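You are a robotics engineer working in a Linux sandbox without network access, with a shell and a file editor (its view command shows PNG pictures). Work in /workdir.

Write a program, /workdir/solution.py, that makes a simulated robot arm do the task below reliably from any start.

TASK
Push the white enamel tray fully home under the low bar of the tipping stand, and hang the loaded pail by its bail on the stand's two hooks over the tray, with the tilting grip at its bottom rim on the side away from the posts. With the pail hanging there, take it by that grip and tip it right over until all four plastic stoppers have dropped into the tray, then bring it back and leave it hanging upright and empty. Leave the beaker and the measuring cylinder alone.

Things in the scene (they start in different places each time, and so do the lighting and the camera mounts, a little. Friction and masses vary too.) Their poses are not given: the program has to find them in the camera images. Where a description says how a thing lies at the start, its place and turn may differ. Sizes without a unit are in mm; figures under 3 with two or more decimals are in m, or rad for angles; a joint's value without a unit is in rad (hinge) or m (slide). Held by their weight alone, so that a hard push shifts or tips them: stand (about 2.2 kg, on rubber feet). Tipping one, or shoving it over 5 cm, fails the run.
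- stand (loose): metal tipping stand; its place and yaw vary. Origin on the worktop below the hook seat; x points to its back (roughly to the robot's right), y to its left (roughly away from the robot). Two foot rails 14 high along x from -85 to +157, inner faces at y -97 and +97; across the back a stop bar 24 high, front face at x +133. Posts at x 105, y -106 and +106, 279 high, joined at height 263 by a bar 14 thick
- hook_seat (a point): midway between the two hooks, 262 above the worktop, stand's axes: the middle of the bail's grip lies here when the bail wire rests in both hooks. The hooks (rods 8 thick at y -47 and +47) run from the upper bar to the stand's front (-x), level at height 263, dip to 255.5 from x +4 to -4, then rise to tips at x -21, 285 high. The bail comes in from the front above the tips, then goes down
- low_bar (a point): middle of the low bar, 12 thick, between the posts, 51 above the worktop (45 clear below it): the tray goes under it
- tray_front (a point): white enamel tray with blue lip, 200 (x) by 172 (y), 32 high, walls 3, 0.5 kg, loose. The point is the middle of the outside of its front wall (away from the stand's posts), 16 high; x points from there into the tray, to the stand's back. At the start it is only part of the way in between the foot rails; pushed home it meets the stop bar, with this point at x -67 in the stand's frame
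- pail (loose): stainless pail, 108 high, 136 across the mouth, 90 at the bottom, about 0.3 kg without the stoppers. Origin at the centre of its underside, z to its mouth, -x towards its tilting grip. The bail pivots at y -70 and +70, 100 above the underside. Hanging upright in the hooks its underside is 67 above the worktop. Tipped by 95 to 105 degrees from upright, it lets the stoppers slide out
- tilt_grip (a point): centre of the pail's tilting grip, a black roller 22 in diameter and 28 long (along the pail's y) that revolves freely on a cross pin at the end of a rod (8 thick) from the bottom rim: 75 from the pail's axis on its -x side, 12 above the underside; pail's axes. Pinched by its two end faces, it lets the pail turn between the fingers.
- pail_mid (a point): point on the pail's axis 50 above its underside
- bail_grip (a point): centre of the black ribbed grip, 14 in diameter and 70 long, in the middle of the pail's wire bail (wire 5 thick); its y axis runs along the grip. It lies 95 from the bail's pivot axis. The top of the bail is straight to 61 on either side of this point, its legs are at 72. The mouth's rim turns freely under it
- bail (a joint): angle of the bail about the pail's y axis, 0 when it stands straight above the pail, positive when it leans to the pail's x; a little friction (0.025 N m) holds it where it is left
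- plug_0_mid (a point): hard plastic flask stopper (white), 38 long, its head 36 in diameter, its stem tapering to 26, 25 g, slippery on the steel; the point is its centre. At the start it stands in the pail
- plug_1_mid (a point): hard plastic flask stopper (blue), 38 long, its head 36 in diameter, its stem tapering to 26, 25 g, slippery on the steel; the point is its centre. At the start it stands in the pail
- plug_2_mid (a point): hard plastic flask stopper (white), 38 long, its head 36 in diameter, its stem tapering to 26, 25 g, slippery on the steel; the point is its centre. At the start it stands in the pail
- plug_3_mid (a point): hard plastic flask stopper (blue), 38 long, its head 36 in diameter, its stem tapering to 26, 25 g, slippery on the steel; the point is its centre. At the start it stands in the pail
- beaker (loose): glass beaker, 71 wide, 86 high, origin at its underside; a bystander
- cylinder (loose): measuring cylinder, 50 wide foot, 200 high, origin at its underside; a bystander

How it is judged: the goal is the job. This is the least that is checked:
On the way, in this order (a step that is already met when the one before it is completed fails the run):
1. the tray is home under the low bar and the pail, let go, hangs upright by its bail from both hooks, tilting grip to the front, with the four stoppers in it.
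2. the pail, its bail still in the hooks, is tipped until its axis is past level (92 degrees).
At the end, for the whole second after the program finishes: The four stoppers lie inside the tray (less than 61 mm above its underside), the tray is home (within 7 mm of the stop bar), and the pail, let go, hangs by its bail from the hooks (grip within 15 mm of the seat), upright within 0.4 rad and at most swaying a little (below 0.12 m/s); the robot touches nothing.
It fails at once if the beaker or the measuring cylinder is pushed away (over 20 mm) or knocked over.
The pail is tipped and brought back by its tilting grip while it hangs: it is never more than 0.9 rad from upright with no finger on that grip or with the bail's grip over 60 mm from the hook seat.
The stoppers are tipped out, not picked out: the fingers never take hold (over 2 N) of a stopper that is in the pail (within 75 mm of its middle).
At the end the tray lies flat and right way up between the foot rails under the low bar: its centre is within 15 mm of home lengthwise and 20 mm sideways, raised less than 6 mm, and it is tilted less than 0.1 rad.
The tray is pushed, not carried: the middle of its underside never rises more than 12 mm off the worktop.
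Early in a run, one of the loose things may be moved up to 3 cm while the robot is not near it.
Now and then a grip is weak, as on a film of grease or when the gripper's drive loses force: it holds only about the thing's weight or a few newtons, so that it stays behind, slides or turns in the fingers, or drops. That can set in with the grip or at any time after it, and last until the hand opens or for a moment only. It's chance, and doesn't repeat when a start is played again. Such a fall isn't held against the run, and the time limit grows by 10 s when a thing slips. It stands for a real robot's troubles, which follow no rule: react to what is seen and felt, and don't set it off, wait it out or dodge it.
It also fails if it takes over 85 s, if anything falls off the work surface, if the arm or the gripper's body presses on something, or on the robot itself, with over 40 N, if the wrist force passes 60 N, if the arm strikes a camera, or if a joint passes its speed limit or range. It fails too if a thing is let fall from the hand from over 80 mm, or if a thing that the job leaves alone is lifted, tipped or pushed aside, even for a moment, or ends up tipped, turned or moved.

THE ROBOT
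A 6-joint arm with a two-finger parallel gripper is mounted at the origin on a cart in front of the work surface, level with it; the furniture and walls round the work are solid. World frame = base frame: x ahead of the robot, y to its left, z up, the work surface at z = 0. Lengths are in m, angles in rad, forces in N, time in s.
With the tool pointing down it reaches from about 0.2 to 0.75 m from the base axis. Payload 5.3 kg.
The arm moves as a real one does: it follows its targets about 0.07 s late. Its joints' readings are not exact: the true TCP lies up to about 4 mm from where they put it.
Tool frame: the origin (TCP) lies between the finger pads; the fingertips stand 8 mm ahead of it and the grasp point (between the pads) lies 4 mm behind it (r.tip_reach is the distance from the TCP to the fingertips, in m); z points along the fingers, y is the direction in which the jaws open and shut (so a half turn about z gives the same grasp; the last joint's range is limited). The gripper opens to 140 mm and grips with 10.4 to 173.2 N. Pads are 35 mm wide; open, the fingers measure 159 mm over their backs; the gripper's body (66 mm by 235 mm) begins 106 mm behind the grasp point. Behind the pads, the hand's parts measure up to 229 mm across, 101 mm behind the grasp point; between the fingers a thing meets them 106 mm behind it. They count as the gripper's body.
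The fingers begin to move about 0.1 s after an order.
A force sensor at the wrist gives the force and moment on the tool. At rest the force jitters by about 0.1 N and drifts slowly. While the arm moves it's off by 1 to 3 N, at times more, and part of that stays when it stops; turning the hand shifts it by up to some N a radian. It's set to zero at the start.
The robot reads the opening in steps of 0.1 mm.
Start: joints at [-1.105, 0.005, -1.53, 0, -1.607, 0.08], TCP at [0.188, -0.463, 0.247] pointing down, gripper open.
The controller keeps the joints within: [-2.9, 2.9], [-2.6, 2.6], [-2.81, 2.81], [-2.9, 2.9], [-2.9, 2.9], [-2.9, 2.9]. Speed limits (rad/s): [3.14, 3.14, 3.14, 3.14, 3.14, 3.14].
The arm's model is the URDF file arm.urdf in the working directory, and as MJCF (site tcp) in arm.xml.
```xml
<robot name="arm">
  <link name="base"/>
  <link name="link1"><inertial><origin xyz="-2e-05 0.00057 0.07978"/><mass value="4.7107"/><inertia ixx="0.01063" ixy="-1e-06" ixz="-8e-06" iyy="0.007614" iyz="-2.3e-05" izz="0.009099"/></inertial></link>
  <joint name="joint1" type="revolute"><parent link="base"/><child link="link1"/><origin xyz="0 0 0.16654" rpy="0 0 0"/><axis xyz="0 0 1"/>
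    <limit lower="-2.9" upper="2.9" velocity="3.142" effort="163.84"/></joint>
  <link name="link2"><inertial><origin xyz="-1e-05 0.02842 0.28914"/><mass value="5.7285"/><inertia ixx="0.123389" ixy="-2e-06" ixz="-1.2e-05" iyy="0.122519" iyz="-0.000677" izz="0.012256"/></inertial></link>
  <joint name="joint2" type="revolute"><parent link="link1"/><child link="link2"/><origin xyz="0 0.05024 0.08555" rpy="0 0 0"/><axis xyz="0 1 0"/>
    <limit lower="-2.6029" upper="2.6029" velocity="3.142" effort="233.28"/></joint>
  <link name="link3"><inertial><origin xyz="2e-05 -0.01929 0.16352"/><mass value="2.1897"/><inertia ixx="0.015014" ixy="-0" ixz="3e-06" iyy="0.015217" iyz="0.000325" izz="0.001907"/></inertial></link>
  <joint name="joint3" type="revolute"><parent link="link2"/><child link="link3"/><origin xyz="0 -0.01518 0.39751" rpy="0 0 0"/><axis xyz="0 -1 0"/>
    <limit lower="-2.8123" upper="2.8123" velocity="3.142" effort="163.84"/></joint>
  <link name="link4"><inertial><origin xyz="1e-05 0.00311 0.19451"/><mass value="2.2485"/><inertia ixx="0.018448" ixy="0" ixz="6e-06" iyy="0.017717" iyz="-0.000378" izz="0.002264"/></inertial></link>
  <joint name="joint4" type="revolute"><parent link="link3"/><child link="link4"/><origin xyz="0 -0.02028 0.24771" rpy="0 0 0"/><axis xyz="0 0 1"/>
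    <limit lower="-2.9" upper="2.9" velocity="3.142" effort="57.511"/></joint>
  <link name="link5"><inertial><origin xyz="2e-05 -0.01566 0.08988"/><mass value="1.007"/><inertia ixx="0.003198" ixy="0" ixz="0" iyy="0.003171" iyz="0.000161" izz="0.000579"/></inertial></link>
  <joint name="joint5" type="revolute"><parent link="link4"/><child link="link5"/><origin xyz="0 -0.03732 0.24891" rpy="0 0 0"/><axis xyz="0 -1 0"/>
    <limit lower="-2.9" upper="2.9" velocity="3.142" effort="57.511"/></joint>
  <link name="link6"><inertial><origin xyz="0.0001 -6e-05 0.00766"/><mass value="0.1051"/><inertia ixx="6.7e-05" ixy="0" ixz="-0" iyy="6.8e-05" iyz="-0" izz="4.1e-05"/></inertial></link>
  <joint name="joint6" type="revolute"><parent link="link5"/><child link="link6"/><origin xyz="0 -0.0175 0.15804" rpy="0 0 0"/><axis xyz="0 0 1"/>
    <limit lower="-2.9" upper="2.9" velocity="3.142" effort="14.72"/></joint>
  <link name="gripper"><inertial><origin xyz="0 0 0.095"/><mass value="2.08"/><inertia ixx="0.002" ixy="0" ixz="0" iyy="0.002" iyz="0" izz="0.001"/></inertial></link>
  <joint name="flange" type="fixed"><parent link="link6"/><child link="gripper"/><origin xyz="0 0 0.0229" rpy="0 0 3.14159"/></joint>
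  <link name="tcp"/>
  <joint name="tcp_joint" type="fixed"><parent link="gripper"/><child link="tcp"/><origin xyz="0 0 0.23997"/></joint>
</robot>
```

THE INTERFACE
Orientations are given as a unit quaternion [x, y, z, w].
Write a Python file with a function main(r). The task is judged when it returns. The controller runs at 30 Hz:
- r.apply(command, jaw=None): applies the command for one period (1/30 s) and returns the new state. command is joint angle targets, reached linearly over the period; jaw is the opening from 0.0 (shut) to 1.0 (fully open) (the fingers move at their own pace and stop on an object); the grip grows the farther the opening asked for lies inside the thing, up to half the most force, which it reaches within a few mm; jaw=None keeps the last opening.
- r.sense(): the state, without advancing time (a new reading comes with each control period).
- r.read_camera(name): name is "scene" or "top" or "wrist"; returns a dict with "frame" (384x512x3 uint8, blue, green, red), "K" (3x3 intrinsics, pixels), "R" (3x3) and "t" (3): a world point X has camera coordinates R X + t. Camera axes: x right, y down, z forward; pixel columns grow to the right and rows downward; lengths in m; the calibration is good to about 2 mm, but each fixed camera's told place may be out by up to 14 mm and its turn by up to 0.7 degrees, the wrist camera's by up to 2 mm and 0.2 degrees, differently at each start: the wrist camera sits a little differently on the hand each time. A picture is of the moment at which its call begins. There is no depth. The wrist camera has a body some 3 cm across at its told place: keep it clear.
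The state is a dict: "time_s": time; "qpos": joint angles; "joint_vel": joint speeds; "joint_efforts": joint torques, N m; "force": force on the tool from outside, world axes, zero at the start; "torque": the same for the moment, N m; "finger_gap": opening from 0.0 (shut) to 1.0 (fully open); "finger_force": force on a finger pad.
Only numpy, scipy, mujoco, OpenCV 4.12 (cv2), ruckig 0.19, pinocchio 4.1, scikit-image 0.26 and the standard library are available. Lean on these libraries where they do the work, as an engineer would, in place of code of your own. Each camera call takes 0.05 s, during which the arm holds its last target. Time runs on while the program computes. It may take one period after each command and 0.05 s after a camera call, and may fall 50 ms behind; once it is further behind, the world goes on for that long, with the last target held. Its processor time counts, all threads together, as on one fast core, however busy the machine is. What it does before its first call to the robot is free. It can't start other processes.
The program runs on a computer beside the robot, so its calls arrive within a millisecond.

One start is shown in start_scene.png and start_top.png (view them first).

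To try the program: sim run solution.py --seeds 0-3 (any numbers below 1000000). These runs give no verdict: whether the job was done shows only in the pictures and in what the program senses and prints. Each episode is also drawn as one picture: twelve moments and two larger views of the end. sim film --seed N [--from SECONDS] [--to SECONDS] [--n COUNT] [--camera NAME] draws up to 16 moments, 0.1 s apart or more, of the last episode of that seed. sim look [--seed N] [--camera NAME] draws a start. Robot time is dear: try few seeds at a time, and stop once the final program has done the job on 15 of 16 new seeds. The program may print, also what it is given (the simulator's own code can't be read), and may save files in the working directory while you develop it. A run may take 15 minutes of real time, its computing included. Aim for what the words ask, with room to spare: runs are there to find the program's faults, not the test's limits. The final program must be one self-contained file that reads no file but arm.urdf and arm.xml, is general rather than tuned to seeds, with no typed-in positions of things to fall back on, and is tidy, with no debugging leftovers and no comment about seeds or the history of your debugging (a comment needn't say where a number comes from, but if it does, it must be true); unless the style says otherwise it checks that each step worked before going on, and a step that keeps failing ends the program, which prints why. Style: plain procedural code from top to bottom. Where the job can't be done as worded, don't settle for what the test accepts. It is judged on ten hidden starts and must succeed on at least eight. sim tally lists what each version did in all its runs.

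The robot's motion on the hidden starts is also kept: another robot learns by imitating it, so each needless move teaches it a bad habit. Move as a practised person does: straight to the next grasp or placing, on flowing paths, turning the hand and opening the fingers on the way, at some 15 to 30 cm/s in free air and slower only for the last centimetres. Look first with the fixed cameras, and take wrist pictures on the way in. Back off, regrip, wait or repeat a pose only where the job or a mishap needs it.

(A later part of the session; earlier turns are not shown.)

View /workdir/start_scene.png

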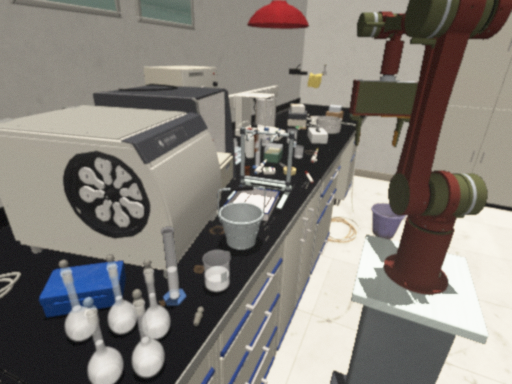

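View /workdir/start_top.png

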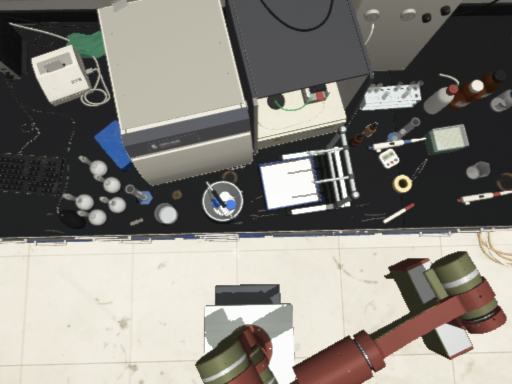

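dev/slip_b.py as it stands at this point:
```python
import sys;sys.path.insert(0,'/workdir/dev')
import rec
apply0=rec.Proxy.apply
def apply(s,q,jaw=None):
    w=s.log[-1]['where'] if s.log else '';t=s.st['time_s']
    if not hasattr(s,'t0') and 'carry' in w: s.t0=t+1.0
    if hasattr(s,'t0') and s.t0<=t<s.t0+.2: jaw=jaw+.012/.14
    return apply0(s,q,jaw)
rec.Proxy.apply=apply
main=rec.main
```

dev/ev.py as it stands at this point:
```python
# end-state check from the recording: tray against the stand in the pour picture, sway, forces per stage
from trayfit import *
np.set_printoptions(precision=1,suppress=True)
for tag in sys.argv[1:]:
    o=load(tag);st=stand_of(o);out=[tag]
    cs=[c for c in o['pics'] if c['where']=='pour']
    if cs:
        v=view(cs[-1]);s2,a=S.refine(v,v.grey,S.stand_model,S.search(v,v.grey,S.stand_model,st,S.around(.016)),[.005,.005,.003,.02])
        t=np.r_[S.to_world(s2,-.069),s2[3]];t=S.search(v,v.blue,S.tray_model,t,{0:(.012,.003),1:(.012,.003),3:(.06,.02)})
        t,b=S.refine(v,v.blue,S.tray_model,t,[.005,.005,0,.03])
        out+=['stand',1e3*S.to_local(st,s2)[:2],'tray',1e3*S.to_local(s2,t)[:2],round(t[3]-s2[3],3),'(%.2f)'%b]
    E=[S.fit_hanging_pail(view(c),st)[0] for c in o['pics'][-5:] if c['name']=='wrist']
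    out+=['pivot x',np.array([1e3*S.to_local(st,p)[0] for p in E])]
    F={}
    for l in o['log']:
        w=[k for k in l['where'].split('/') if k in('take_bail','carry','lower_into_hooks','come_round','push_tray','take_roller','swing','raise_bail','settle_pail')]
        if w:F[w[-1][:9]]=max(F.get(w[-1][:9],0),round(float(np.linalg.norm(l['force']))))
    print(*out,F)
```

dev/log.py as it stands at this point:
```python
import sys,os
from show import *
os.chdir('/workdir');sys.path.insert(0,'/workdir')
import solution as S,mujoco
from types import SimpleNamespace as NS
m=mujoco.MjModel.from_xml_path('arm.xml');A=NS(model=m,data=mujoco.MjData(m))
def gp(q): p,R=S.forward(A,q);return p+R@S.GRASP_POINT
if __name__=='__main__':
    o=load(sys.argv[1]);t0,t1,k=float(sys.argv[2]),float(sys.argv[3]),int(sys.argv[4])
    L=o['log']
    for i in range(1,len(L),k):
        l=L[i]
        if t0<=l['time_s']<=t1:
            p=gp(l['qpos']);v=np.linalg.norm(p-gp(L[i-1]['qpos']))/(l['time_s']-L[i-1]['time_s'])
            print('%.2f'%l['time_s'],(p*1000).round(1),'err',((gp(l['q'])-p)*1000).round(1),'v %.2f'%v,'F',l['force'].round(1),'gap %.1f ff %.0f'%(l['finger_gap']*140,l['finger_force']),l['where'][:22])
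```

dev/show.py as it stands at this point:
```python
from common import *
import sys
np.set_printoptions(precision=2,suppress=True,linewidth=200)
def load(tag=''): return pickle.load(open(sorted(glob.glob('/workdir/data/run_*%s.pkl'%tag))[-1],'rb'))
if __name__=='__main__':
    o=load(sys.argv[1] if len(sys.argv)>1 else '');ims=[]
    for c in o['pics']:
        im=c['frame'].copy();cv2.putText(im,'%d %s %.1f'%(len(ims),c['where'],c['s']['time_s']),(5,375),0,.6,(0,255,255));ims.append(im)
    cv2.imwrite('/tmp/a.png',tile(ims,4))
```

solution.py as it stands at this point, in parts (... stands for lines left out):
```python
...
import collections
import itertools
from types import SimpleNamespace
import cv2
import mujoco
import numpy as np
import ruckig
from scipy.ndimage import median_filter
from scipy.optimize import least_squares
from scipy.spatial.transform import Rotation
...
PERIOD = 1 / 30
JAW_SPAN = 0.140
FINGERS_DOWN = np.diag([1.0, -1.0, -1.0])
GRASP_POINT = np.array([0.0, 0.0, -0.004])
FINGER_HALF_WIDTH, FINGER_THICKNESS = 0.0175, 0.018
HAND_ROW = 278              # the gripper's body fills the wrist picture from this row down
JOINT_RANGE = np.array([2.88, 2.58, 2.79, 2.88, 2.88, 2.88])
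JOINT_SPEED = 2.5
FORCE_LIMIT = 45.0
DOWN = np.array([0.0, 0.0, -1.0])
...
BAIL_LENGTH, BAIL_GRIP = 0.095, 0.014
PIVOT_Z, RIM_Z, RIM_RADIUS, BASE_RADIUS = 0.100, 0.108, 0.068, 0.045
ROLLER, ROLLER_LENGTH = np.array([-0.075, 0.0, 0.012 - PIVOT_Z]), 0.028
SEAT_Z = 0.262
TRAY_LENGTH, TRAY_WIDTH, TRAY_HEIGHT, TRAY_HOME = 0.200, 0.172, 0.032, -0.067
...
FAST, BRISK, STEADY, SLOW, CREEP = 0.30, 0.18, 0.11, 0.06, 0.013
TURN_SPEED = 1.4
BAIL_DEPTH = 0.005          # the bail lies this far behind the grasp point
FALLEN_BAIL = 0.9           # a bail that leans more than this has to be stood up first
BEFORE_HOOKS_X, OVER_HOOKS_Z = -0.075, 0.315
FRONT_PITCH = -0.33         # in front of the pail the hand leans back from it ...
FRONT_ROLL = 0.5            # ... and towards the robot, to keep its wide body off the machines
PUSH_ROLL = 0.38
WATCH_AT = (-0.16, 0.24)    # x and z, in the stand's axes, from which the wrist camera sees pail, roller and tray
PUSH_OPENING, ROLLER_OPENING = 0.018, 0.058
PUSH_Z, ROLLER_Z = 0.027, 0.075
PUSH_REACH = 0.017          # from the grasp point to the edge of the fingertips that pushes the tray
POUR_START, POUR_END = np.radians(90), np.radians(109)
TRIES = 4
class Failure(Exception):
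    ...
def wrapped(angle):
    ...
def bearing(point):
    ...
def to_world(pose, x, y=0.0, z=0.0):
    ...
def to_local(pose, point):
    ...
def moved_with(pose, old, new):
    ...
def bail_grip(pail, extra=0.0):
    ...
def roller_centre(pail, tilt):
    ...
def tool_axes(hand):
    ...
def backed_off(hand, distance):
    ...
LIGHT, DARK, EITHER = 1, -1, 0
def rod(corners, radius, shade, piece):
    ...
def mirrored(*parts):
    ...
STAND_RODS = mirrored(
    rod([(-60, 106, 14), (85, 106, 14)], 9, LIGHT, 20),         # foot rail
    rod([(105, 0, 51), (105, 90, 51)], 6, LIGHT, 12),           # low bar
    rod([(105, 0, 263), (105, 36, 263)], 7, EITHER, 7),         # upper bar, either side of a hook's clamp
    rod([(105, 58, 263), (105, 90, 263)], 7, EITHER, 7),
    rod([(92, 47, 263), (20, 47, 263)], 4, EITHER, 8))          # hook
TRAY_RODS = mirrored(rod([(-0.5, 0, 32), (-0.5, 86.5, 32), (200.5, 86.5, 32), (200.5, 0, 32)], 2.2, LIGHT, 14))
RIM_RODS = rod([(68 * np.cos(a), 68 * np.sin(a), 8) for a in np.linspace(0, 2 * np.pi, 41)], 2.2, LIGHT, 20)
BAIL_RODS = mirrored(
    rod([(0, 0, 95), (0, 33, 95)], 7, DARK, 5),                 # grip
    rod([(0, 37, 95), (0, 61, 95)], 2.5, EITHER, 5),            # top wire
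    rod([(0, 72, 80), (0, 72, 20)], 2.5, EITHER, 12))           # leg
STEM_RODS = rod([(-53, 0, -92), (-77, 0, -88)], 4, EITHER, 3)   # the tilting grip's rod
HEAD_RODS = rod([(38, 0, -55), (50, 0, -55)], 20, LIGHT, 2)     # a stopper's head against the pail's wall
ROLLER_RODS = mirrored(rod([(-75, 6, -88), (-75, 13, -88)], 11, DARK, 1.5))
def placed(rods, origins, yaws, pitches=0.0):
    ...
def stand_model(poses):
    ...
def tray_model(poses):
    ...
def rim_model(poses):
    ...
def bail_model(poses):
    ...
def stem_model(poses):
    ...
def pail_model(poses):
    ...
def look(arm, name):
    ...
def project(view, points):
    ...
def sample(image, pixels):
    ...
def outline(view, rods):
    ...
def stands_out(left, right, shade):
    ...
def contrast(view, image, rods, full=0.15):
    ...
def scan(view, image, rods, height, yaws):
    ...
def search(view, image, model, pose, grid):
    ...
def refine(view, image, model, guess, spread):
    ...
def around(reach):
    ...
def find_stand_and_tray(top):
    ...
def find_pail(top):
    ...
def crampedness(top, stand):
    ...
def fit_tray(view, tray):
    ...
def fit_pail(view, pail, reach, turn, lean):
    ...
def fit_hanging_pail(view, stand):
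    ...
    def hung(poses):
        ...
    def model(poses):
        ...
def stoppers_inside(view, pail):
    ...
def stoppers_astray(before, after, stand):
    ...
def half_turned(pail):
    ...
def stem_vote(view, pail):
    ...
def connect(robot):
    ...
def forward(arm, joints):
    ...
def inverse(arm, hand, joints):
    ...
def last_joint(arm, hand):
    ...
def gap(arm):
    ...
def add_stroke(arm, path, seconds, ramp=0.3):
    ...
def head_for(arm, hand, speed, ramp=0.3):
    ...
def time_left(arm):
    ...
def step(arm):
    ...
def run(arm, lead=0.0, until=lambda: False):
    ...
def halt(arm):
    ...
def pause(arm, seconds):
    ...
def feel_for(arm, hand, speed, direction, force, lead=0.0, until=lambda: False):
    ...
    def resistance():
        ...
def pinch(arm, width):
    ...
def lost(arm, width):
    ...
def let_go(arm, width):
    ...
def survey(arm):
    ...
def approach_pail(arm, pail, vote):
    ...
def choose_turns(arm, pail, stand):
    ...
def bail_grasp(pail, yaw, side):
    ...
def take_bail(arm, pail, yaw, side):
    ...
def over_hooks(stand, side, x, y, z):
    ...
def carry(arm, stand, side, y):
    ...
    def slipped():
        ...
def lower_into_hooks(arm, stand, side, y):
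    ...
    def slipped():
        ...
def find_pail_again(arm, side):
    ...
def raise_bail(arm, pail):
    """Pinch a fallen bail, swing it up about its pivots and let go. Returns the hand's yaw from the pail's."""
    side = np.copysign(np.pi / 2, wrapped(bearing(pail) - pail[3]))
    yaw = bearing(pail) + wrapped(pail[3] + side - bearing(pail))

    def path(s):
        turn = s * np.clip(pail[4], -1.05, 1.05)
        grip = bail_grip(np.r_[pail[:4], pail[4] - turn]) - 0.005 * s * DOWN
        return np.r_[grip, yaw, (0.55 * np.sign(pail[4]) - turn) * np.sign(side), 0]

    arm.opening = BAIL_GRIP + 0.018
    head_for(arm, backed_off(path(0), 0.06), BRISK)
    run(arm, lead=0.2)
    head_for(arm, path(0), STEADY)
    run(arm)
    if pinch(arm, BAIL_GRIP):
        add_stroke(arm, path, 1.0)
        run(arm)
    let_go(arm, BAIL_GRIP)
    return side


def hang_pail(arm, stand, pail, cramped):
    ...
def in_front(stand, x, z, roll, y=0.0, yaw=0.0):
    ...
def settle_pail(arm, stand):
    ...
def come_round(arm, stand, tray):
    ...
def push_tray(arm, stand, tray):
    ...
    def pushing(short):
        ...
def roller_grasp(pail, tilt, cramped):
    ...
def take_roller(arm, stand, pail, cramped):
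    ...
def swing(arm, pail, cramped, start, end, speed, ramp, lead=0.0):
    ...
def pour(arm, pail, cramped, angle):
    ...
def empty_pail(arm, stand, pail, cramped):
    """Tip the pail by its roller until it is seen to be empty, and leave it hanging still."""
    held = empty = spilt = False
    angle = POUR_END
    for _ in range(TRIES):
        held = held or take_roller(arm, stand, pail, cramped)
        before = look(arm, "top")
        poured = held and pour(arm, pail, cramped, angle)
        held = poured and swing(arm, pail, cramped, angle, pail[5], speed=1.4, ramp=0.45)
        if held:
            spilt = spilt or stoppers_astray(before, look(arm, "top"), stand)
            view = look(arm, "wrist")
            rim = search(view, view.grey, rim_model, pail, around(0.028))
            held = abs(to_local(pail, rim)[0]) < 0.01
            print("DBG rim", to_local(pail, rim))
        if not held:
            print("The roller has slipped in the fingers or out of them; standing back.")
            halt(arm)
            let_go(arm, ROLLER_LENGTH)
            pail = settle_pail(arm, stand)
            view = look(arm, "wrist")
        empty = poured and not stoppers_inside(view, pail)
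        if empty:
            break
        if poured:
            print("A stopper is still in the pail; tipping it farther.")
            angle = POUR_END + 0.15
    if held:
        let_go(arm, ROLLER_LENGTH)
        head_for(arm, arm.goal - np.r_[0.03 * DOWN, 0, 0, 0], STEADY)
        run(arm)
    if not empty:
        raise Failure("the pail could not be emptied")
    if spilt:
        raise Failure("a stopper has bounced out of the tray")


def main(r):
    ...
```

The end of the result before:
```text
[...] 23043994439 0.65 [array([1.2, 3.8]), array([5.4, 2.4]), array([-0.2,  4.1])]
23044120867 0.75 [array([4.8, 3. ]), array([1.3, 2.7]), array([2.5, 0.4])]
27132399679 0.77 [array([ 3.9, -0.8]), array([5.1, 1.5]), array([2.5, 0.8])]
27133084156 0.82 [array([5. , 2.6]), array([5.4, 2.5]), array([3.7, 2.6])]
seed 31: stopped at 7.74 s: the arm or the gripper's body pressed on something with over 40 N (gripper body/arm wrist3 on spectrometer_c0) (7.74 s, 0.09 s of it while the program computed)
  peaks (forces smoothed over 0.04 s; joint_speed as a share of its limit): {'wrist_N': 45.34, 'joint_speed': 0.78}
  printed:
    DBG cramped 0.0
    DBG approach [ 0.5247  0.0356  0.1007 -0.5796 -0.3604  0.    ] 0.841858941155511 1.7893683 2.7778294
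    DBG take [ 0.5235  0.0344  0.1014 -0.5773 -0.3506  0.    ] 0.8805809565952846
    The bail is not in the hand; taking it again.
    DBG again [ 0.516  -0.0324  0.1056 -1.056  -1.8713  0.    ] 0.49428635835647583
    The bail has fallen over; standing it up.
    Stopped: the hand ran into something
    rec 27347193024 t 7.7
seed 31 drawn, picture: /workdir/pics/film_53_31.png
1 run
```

```bash
cd /workdir && python3 - <<'E'
s=open('solution.py').read()
def rep(a,b):
    global s
    assert s.count(a)==1,(s.count(a),a)
    s=s.replace(a,b)
rep('''    head_for(arm, backed_off(path(0), 0.06), BRISK)
''','''    head_for(arm, np.r_[path(0)[:2], arm.goal[2], yaw, 0, 0], BRISK)
    run(arm, lead=0.4)
    head_for(arm, backed_off(path(0), 0.06), BRISK)
''')
rep("[0]) < 0.01\n","[0]) < 0.011\n")
open('solution.py','w').write(s)
E
sim run dev/slip_b.py --seeds 31; cat /tmp/p3.txt
```

```text
seed 31: ran (36.15 s, 0.1 s of it while the program computed)
  peaks (forces smoothed over 0.04 s; joint_speed as a share of its limit): {'wrist_N': 12.56, 'joint_speed': 0.78}
  printed:
    DBG cramped 0.0
    DBG approach [ 0.5246  0.0356  0.1007 -0.5796 -0.3604  0.    ] 0.84310615 1.7893683 2.6187148
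    DBG take [ 0.5235  0.0344  0.1015 -0.5782 -0.3506  0.    ] 0.8741281236921038
    The bail is not in the hand; taking it again.
    DBG again [ 0.5138 -0.0329  0.1028 -1.2069 -1.8248  0.    ] 0.4738388686883645
    The bail has fallen over; standing it up.
    DBG again [ 0.5154 -0.0342  0.1061 -0.9834 -0.2491  0.    ] 0.5329769574678861
    DBG take [ 0.5159 -0.0339  0.1068 -1.0742 -0.2746  0.    ] 0.5875924246651786
    DBG stand [ 0.5848 -0.2133  0.0028 -1.1905] [0.0001 0.0001 0.0028 0.0051] 0.85605186
    DBG seat 0.257 [-1.2609 -0.4458 -4.1889]
    DBG round [-0.128  -0.0018  0.    ] -0.01464390762782064 [ 0.      0.0002  0.     -0.0022] [-0.0647  0.0033  0.0723] [-0.0307 -0.0814] 0.7368421
    DBG home False True 0.0014500000000000207 -11.863401101394 -1.1095838569783085
    DBG astray 0
    DBG rim [ 0.0037 -0.0015  0.    ]
    DBG inside 0.0 0.06304688
    Done: the tray is home and the pail hangs empty.
    rec 27407842660 t 34.0
seed 31 drawn, picture: /workdir/pics/film_54_31.png
1 run
 | out  6.9 (s6 b1) left 0 x 49 bad 8 | out  2.0 (s2 b1) left 0 x 58 bad 12 (((90,1.2),(109,0.16)),0)
```

View /workdir/pics/film_54_31.png

```bash
cd /workdir/dev; python3 ev.py 27407842660; python3 log.py 27407842660 9 20.5 6; python3 show.py 27407842660
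```

View /tmp/a.png

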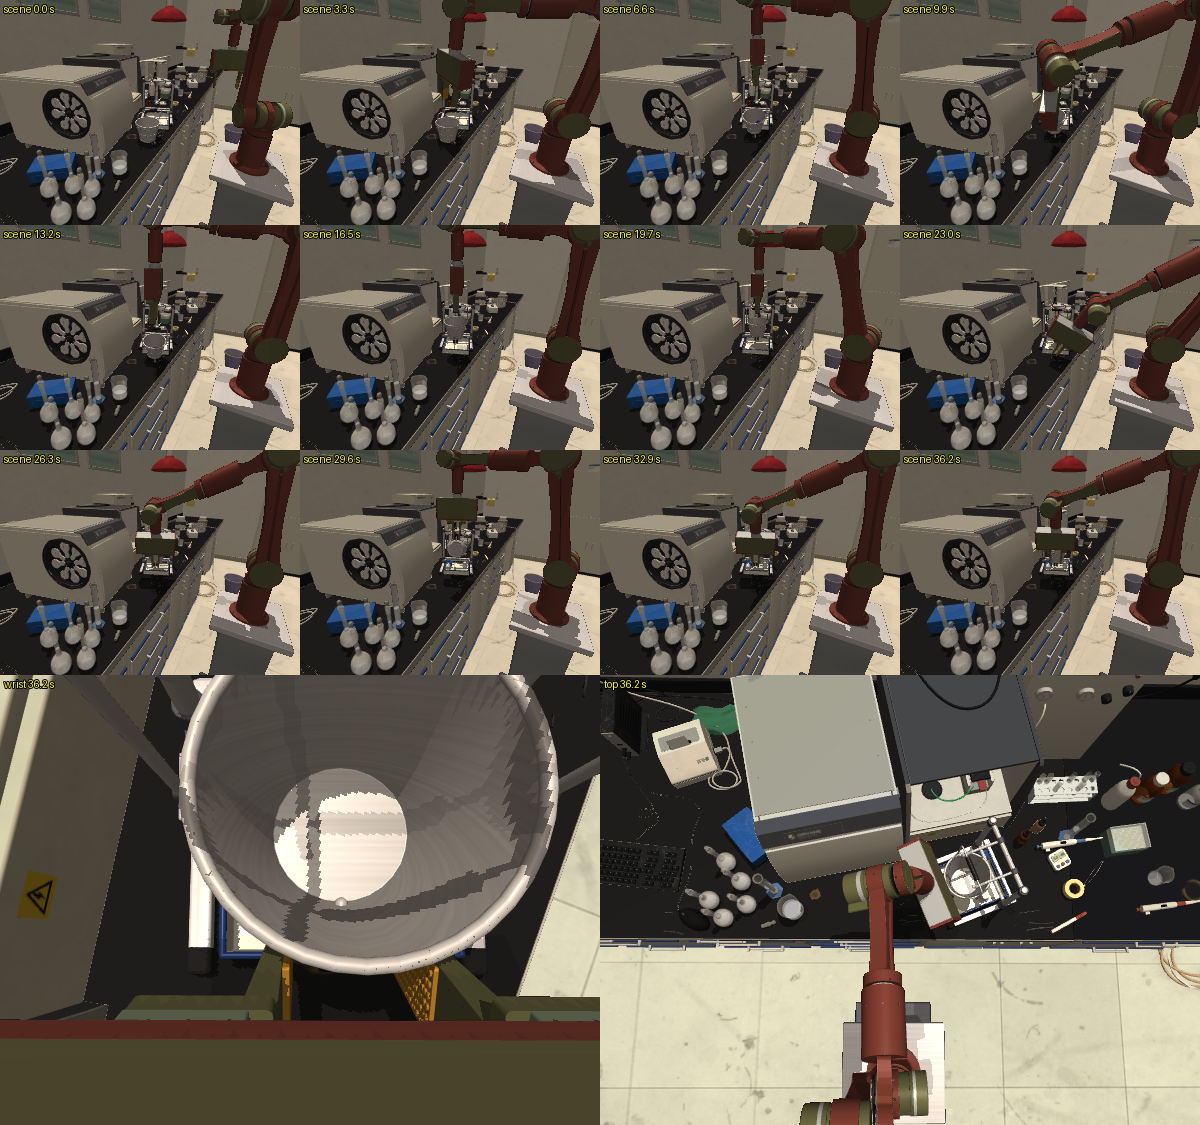

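```text
27407842660 stand [-12.6  -0.7] tray [-57.3  -1.5] 0.003 (0.49) pivot x [3.4 3.3 3.3 3.4 3.4] {'take_bail': 4, 'carry': 7, 'raise_bai': 3, 'lower_int': 6, 'come_roun': 4, 'push_tray': 14, 'take_roll': 3, 'swing': 4}
9.17 [476.9  60.8 261.2] err [ 0.7  1.4 -9.8] v 0.18 F [-0.7  0.3  0.2] gap 32.1 ff 0 hang_pail/raise_bail/r
9.37 [474.1  66.3 225.4] err [ 1.2  1.7 -9.4] v 0.18 F [-0.1 -0.3 -1.4] gap 32.1 ff 0 hang_pail/raise_bail/r
9.57 [472.   71.9 193.6] err [  1.1   2.1 -13. ] v 0.17 F [-1.5  0.6  0. ] gap 32.1 ff 0 hang_pail/raise_bail/r
9.77 [469.9  77.3 158.9] err [  1.1   2.2 -12. ] v 0.17 F [-1.5  0.4 -1.8] gap 32.1 ff 0 hang_pail/raise_bail/r
9.97 [468.3  80.7 135.5] err [ 1.7  1.4 -4.6] v 0.07 F [-1.6  0.3 -2.3] gap 32.1 ff 0 hang_pail/raise_bail/r
10.17 [470.2  80.6 128.3] err [ 1.  -1.7 -4.2] v 0.04 F [-1.5  0.5  0.7] gap 32.1 ff 0 hang_pail/raise_bail/r
10.37 [473.2  74.6 113.6] err [ 1.7 -5.2 -6.2] v 0.11 F [-1.6  0.7 -0.9] gap 32.1 ff 0 hang_pail/raise_bail/r
10.57 [477.3  62.8  94.4] err [ 1.5 -3.8 -5.1] v 0.11 F [-1.2  0.4 -1. ] gap 32.1 ff 0 hang_pail/raise_bail/r
10.77 [480.3  54.4  81.1] err [ 0.7 -0.9 -1.4] v 0.05 F [-1.1  0.3 -1.1] gap 32.1 ff 0 hang_pail/raise_bail/r
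10.97 [481.1  53.   78.8] err [0.  0.1 0.1] v 0.00 F [-1.4  0.3 -0.7] gap 32.1 ff 0 hang_pail/raise_bail/p
11.17 [481.1  53.   78.8] err [0.  0.1 0.1] v 0.00 F [-1.4  0.3 -0.5] gap 8.0 ff 0 hang_pail/raise_bail/p
11.37 [481.1  52.9  78.8] err [0.  0.1 0.1] v 0.00 F [-1.4  0.3 -0.5] gap 6.0 ff 0 hang_pail/raise_bail/l
11.57 [481.1  52.9  78.8] err [0.  0.1 0.1] v 0.00 F [-1.3  0.3 -0.6] gap 33.4 ff 0 hang_pail/find_pail_ag
11.77 [481.2  51.   79.4] err [-0.1  2.1  7.6] v 0.03 F [-2.1  2.3 -3.3] gap 71.6 ff 1 hang_pail/find_pail_ag
11.97 [481.2  51.2  99.9] err [-0.1  1.8 16.5] v 0.16 F [-2.8  1.4 -2.5] gap 89.7 ff 1 hang_pail/find_pail_ag
12.17 [481.9  51.1 136. ] err [-0.8  2.  16.4] v 0.18 F [-1.6  0.6 -0.2] gap 90.0 ff 0 hang_pail/find_pail_ag
12.37 [482.1  50.8 171.9] err [-1.   2.2 16.6] v 0.18 F [-1.8  0.3 -1.5] gap 90.0 ff 0 hang_pail/find_pail_ag
12.57 [482.3  50.6 207.6] err [-1.3  2.5 16.8] v 0.18 F [-0.8  1.5 -2.2] gap 90.0 ff 0 hang_pail/find_pail_ag
12.77 [482.7  50.4 247.2] err [-1.6  2.7 13.1] v 0.19 F [-1.  -0.3  0.4] gap 90.0 ff 0 hang_pail/find_pail_ag
12.97 [482.8  50.5 278.7] err [-1.7  2.5  6.9] v 0.12 F [-1.1 -0.8  1.2] gap 90.0 ff 0 hang_pail/find_pail_ag
13.17 [481.7  51.5 289.1] err [-0.6  1.5  0.9] v 0.02 F [-1.6 -0.  -0. ] gap 90.0 ff 0 hang_pail/find_pail_ag
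13.37 [481.2  52.3 289.4] err [-0.1  0.7  0.6] v 0.00 F [-1.1 -0.3 -0.4] gap 90.0 ff 0 hang_pail/find_pail_ag
13.62 [481.2  52.7 289.8] err [ 0.2 -0.7 -0.1] v 0.00 F [-1.  -0.2  0.1] gap 90.0 ff 0 hang_pail/take_bail/ru
13.82 [483.8  44.  288.8] err [  5.  -14.4  -5.4] v 0.14 F [-1.3  1.3  0.2] gap 74.5 ff 0 hang_pail/take_bail/ru
14.02 [496.5   7.3 275.2] err [  4.2 -13.6  -2.1] v 0.21 F [-1.9  0.  -0.8] gap 74.2 ff 0 hang_pail/take_bail/ru
14.27 [503.9 -14.4 267. ] err [ 0.9 -3.6 -2.3] v 0.07 F [-1.2 -1.5  0.8] gap 80.7 ff 0 hang_pail/take_bail/ru
14.47 [506.4 -19.  249.4] err [  0.9  -1.9 -10.5] v 0.12 F [-2.1  0.3  0.5] gap 81.8 ff 0 hang_pail/take_bail/ru
14.67 [509.5 -24.4 219.6] err [  0.7   0.1 -11.4] v 0.16 F [-1.7 -0.5 -1.7] gap 81.8 ff 0 hang_pail/take_bail/ru
14.87 [511.2 -27.3 199.3] err [ 0.1  1.8 -2.7] v 0.05 F [-0.9 -1.4 -1.5] gap 81.8 ff 0 hang_pail/take_bail/ru
15.07 [511.4 -26.1 196.8] err [-0.1  0.6 -0.4] v 0.00 F [-1.3 -0.2 -0.4] gap 81.8 ff 0 hang_pail/take_bail/pi
15.27 [511.3 -25.7 196.4] err [ 0.   0.2 -0.1] v 0.00 F [-1.6 -0.  -0.3] gap 34.7 ff 0 hang_pail/take_bail/pi
15.47 [511.3 -25.7 196.3] err [0.  0.2 0. ] v 0.00 F [-1.4 -0.2  0.6] gap 12.0 ff 87 hang_pail/carry/run/st
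15.67 [511.5 -25.6 196.7] err [-0.2  0.1  7.7] v 0.01 F [-0.5 -0.6 -7.1] gap 12.0 ff 87 hang_pail/carry/run/st
15.87 [510.8 -25.4 219.1] err [ 0.6 -0.1 14.7] v 0.17 F [-1.5 -0.8 -4.8] gap 12.0 ff 87 hang_pail/carry/run/st
16.07 [511.9 -25.9 256.4] err [ 0.1 -1.4 13.3] v 0.20 F [-1.7  0.8 -3.2] gap 12.0 ff 87 hang_pail/carry/run/st
16.27 [516.2 -35.6 288.6] err [ 2.  -7.6  6.4] v 0.15 F [-2.1  2.3 -2.4] gap 12.0 ff 87 hang_pail/carry/run/st
16.47 [527.6 -64.7 300.5] err [  3.9 -12.5   1.8] v 0.19 F [-1.6  1.  -4. ] gap 12.0 ff 87 hang_pail/carry/run/st
16.67 [ 542.3 -103.2  304.6] err [  3.6 -11.4   2. ] v 0.20 F [-0.8 -1.3 -3.9] gap 12.0 ff 87 hang_pail/carry/run/st
16.92 [ 554.6 -135.9  307.9] err [ 0.5 -2.3  1.5] v 0.08 F [-1.6 -0.5 -4.7] gap 12.0 ff 87 hang_pail/carry/run/st
17.12 [ 558.2 -145.4  309.8] err [ 1.3 -4.   0.4] v 0.06 F [-1.3  0.3 -4.4] gap 12.0 ff 87 hang_pail/carry/run/st
17.32 [ 565.1 -162.6  311. ] err [ 2.8 -8.1  0.1] v 0.13 F [-1.9  0.8 -3.9] gap 12.0 ff 87 hang_pail/carry/run/st
17.52 [ 575.3 -188.8  311.8] err [ 2.7 -7.5  0.3] v 0.14 F [-0.5 -0.1 -4.7] gap 12.0 ff 87 hang_pail/carry/run/st
17.72 [ 583.1 -209.   312.3] err [ 1.  -2.6  0.3] v 0.07 F [-1.2 -1.3 -3.8] gap 12.0 ff 87 hang_pail/lower_into_h
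17.92 [ 584.1 -213.2  311.1] err [ 0.7 -0.1 -5.3] v 0.01 F [-0.9 -0.  -0.8] gap 12.0 ff 87 hang_pail/lower_into_h
18.12 [ 584.8 -213.4  294.9] err [ 0.   0.1 -1.1] v 0.09 F [-1.  -0.6 -5.3] gap 12.0 ff 87 hang_pail/lower_into_h
18.32 [ 584.7 -213.4  283.2] err [ 0.1  0.1 -1.4] v 0.05 F [-1.3 -0.4 -4.2] gap 12.0 ff 87 hang_pail/lower_into_h
18.52 [ 584.7 -213.4  272.9] err [ 0.1  0.1 -2.8] v 0.05 F [-1.1 -0.3 -4. ] gap 12.0 ff 87 hang_pail/lower_into_h
18.72 [ 584.6 -213.3  265.8] err [ 0.2  0.1 -0.1] v 0.01 F [-1.2  0.2 -4.3] gap 12.0 ff 87 hang_pail/lower_into_h
18.92 [ 584.8 -213.4  264.8] err [ 0.   0.1 -1. ] v 0.01 F [-1.6  0.1 -3.4] gap 12.0 ff 87 hang_pail/lower_into_h
19.12 [ 584.8 -213.4  262.1] err [ 0.   0.1 -0.9] v 0.01 F [-1.7 -0.7 -4. ] gap 12.0 ff 87 hang_pail/lower_into_h
19.32 [ 584.8 -213.4  259.4] err [ 0.   0.1 -0.8] v 0.01 F [-1.5 -0.5 -4. ] gap 12.0 ff 87 hang_pail/lower_into_h
19.52 [ 584.8 -213.4  256.8] err [ 0.   0.1 -0.7] v 0.01 F [-1.4 -0.  -4.1] gap 12.0 ff 87 hang_pail/lower_into_h
19.72 [ 584.7 -213.4  254.9] err [ 0.1  0.1 -0.1] v 0.00 F [-1.2 -0.4 -4.4] gap 12.0 ff 87 hang_pail/lower_into_h
19.92 [ 584.8 -213.4  254.9] err [ 0.   0.1 -0.1] v 0.00 F [-1.2 -0.7 -0.2] gap 15.4 ff 0 hang_pail/lower_into_h
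20.12 [ 584.8 -213.4  255.2] err [0.  0.1 2.6] v 0.00 F [-1.2 -0.4 -0.2] gap 43.1 ff 0 come_round/run/step/ap
20.32 [ 584.9 -213.5  271.8] err [-0.1  0.2  7.1] v 0.15 F [-1.9  0.1 -0.8] gap 44.0 ff 0 come_round/run/step/ap
```

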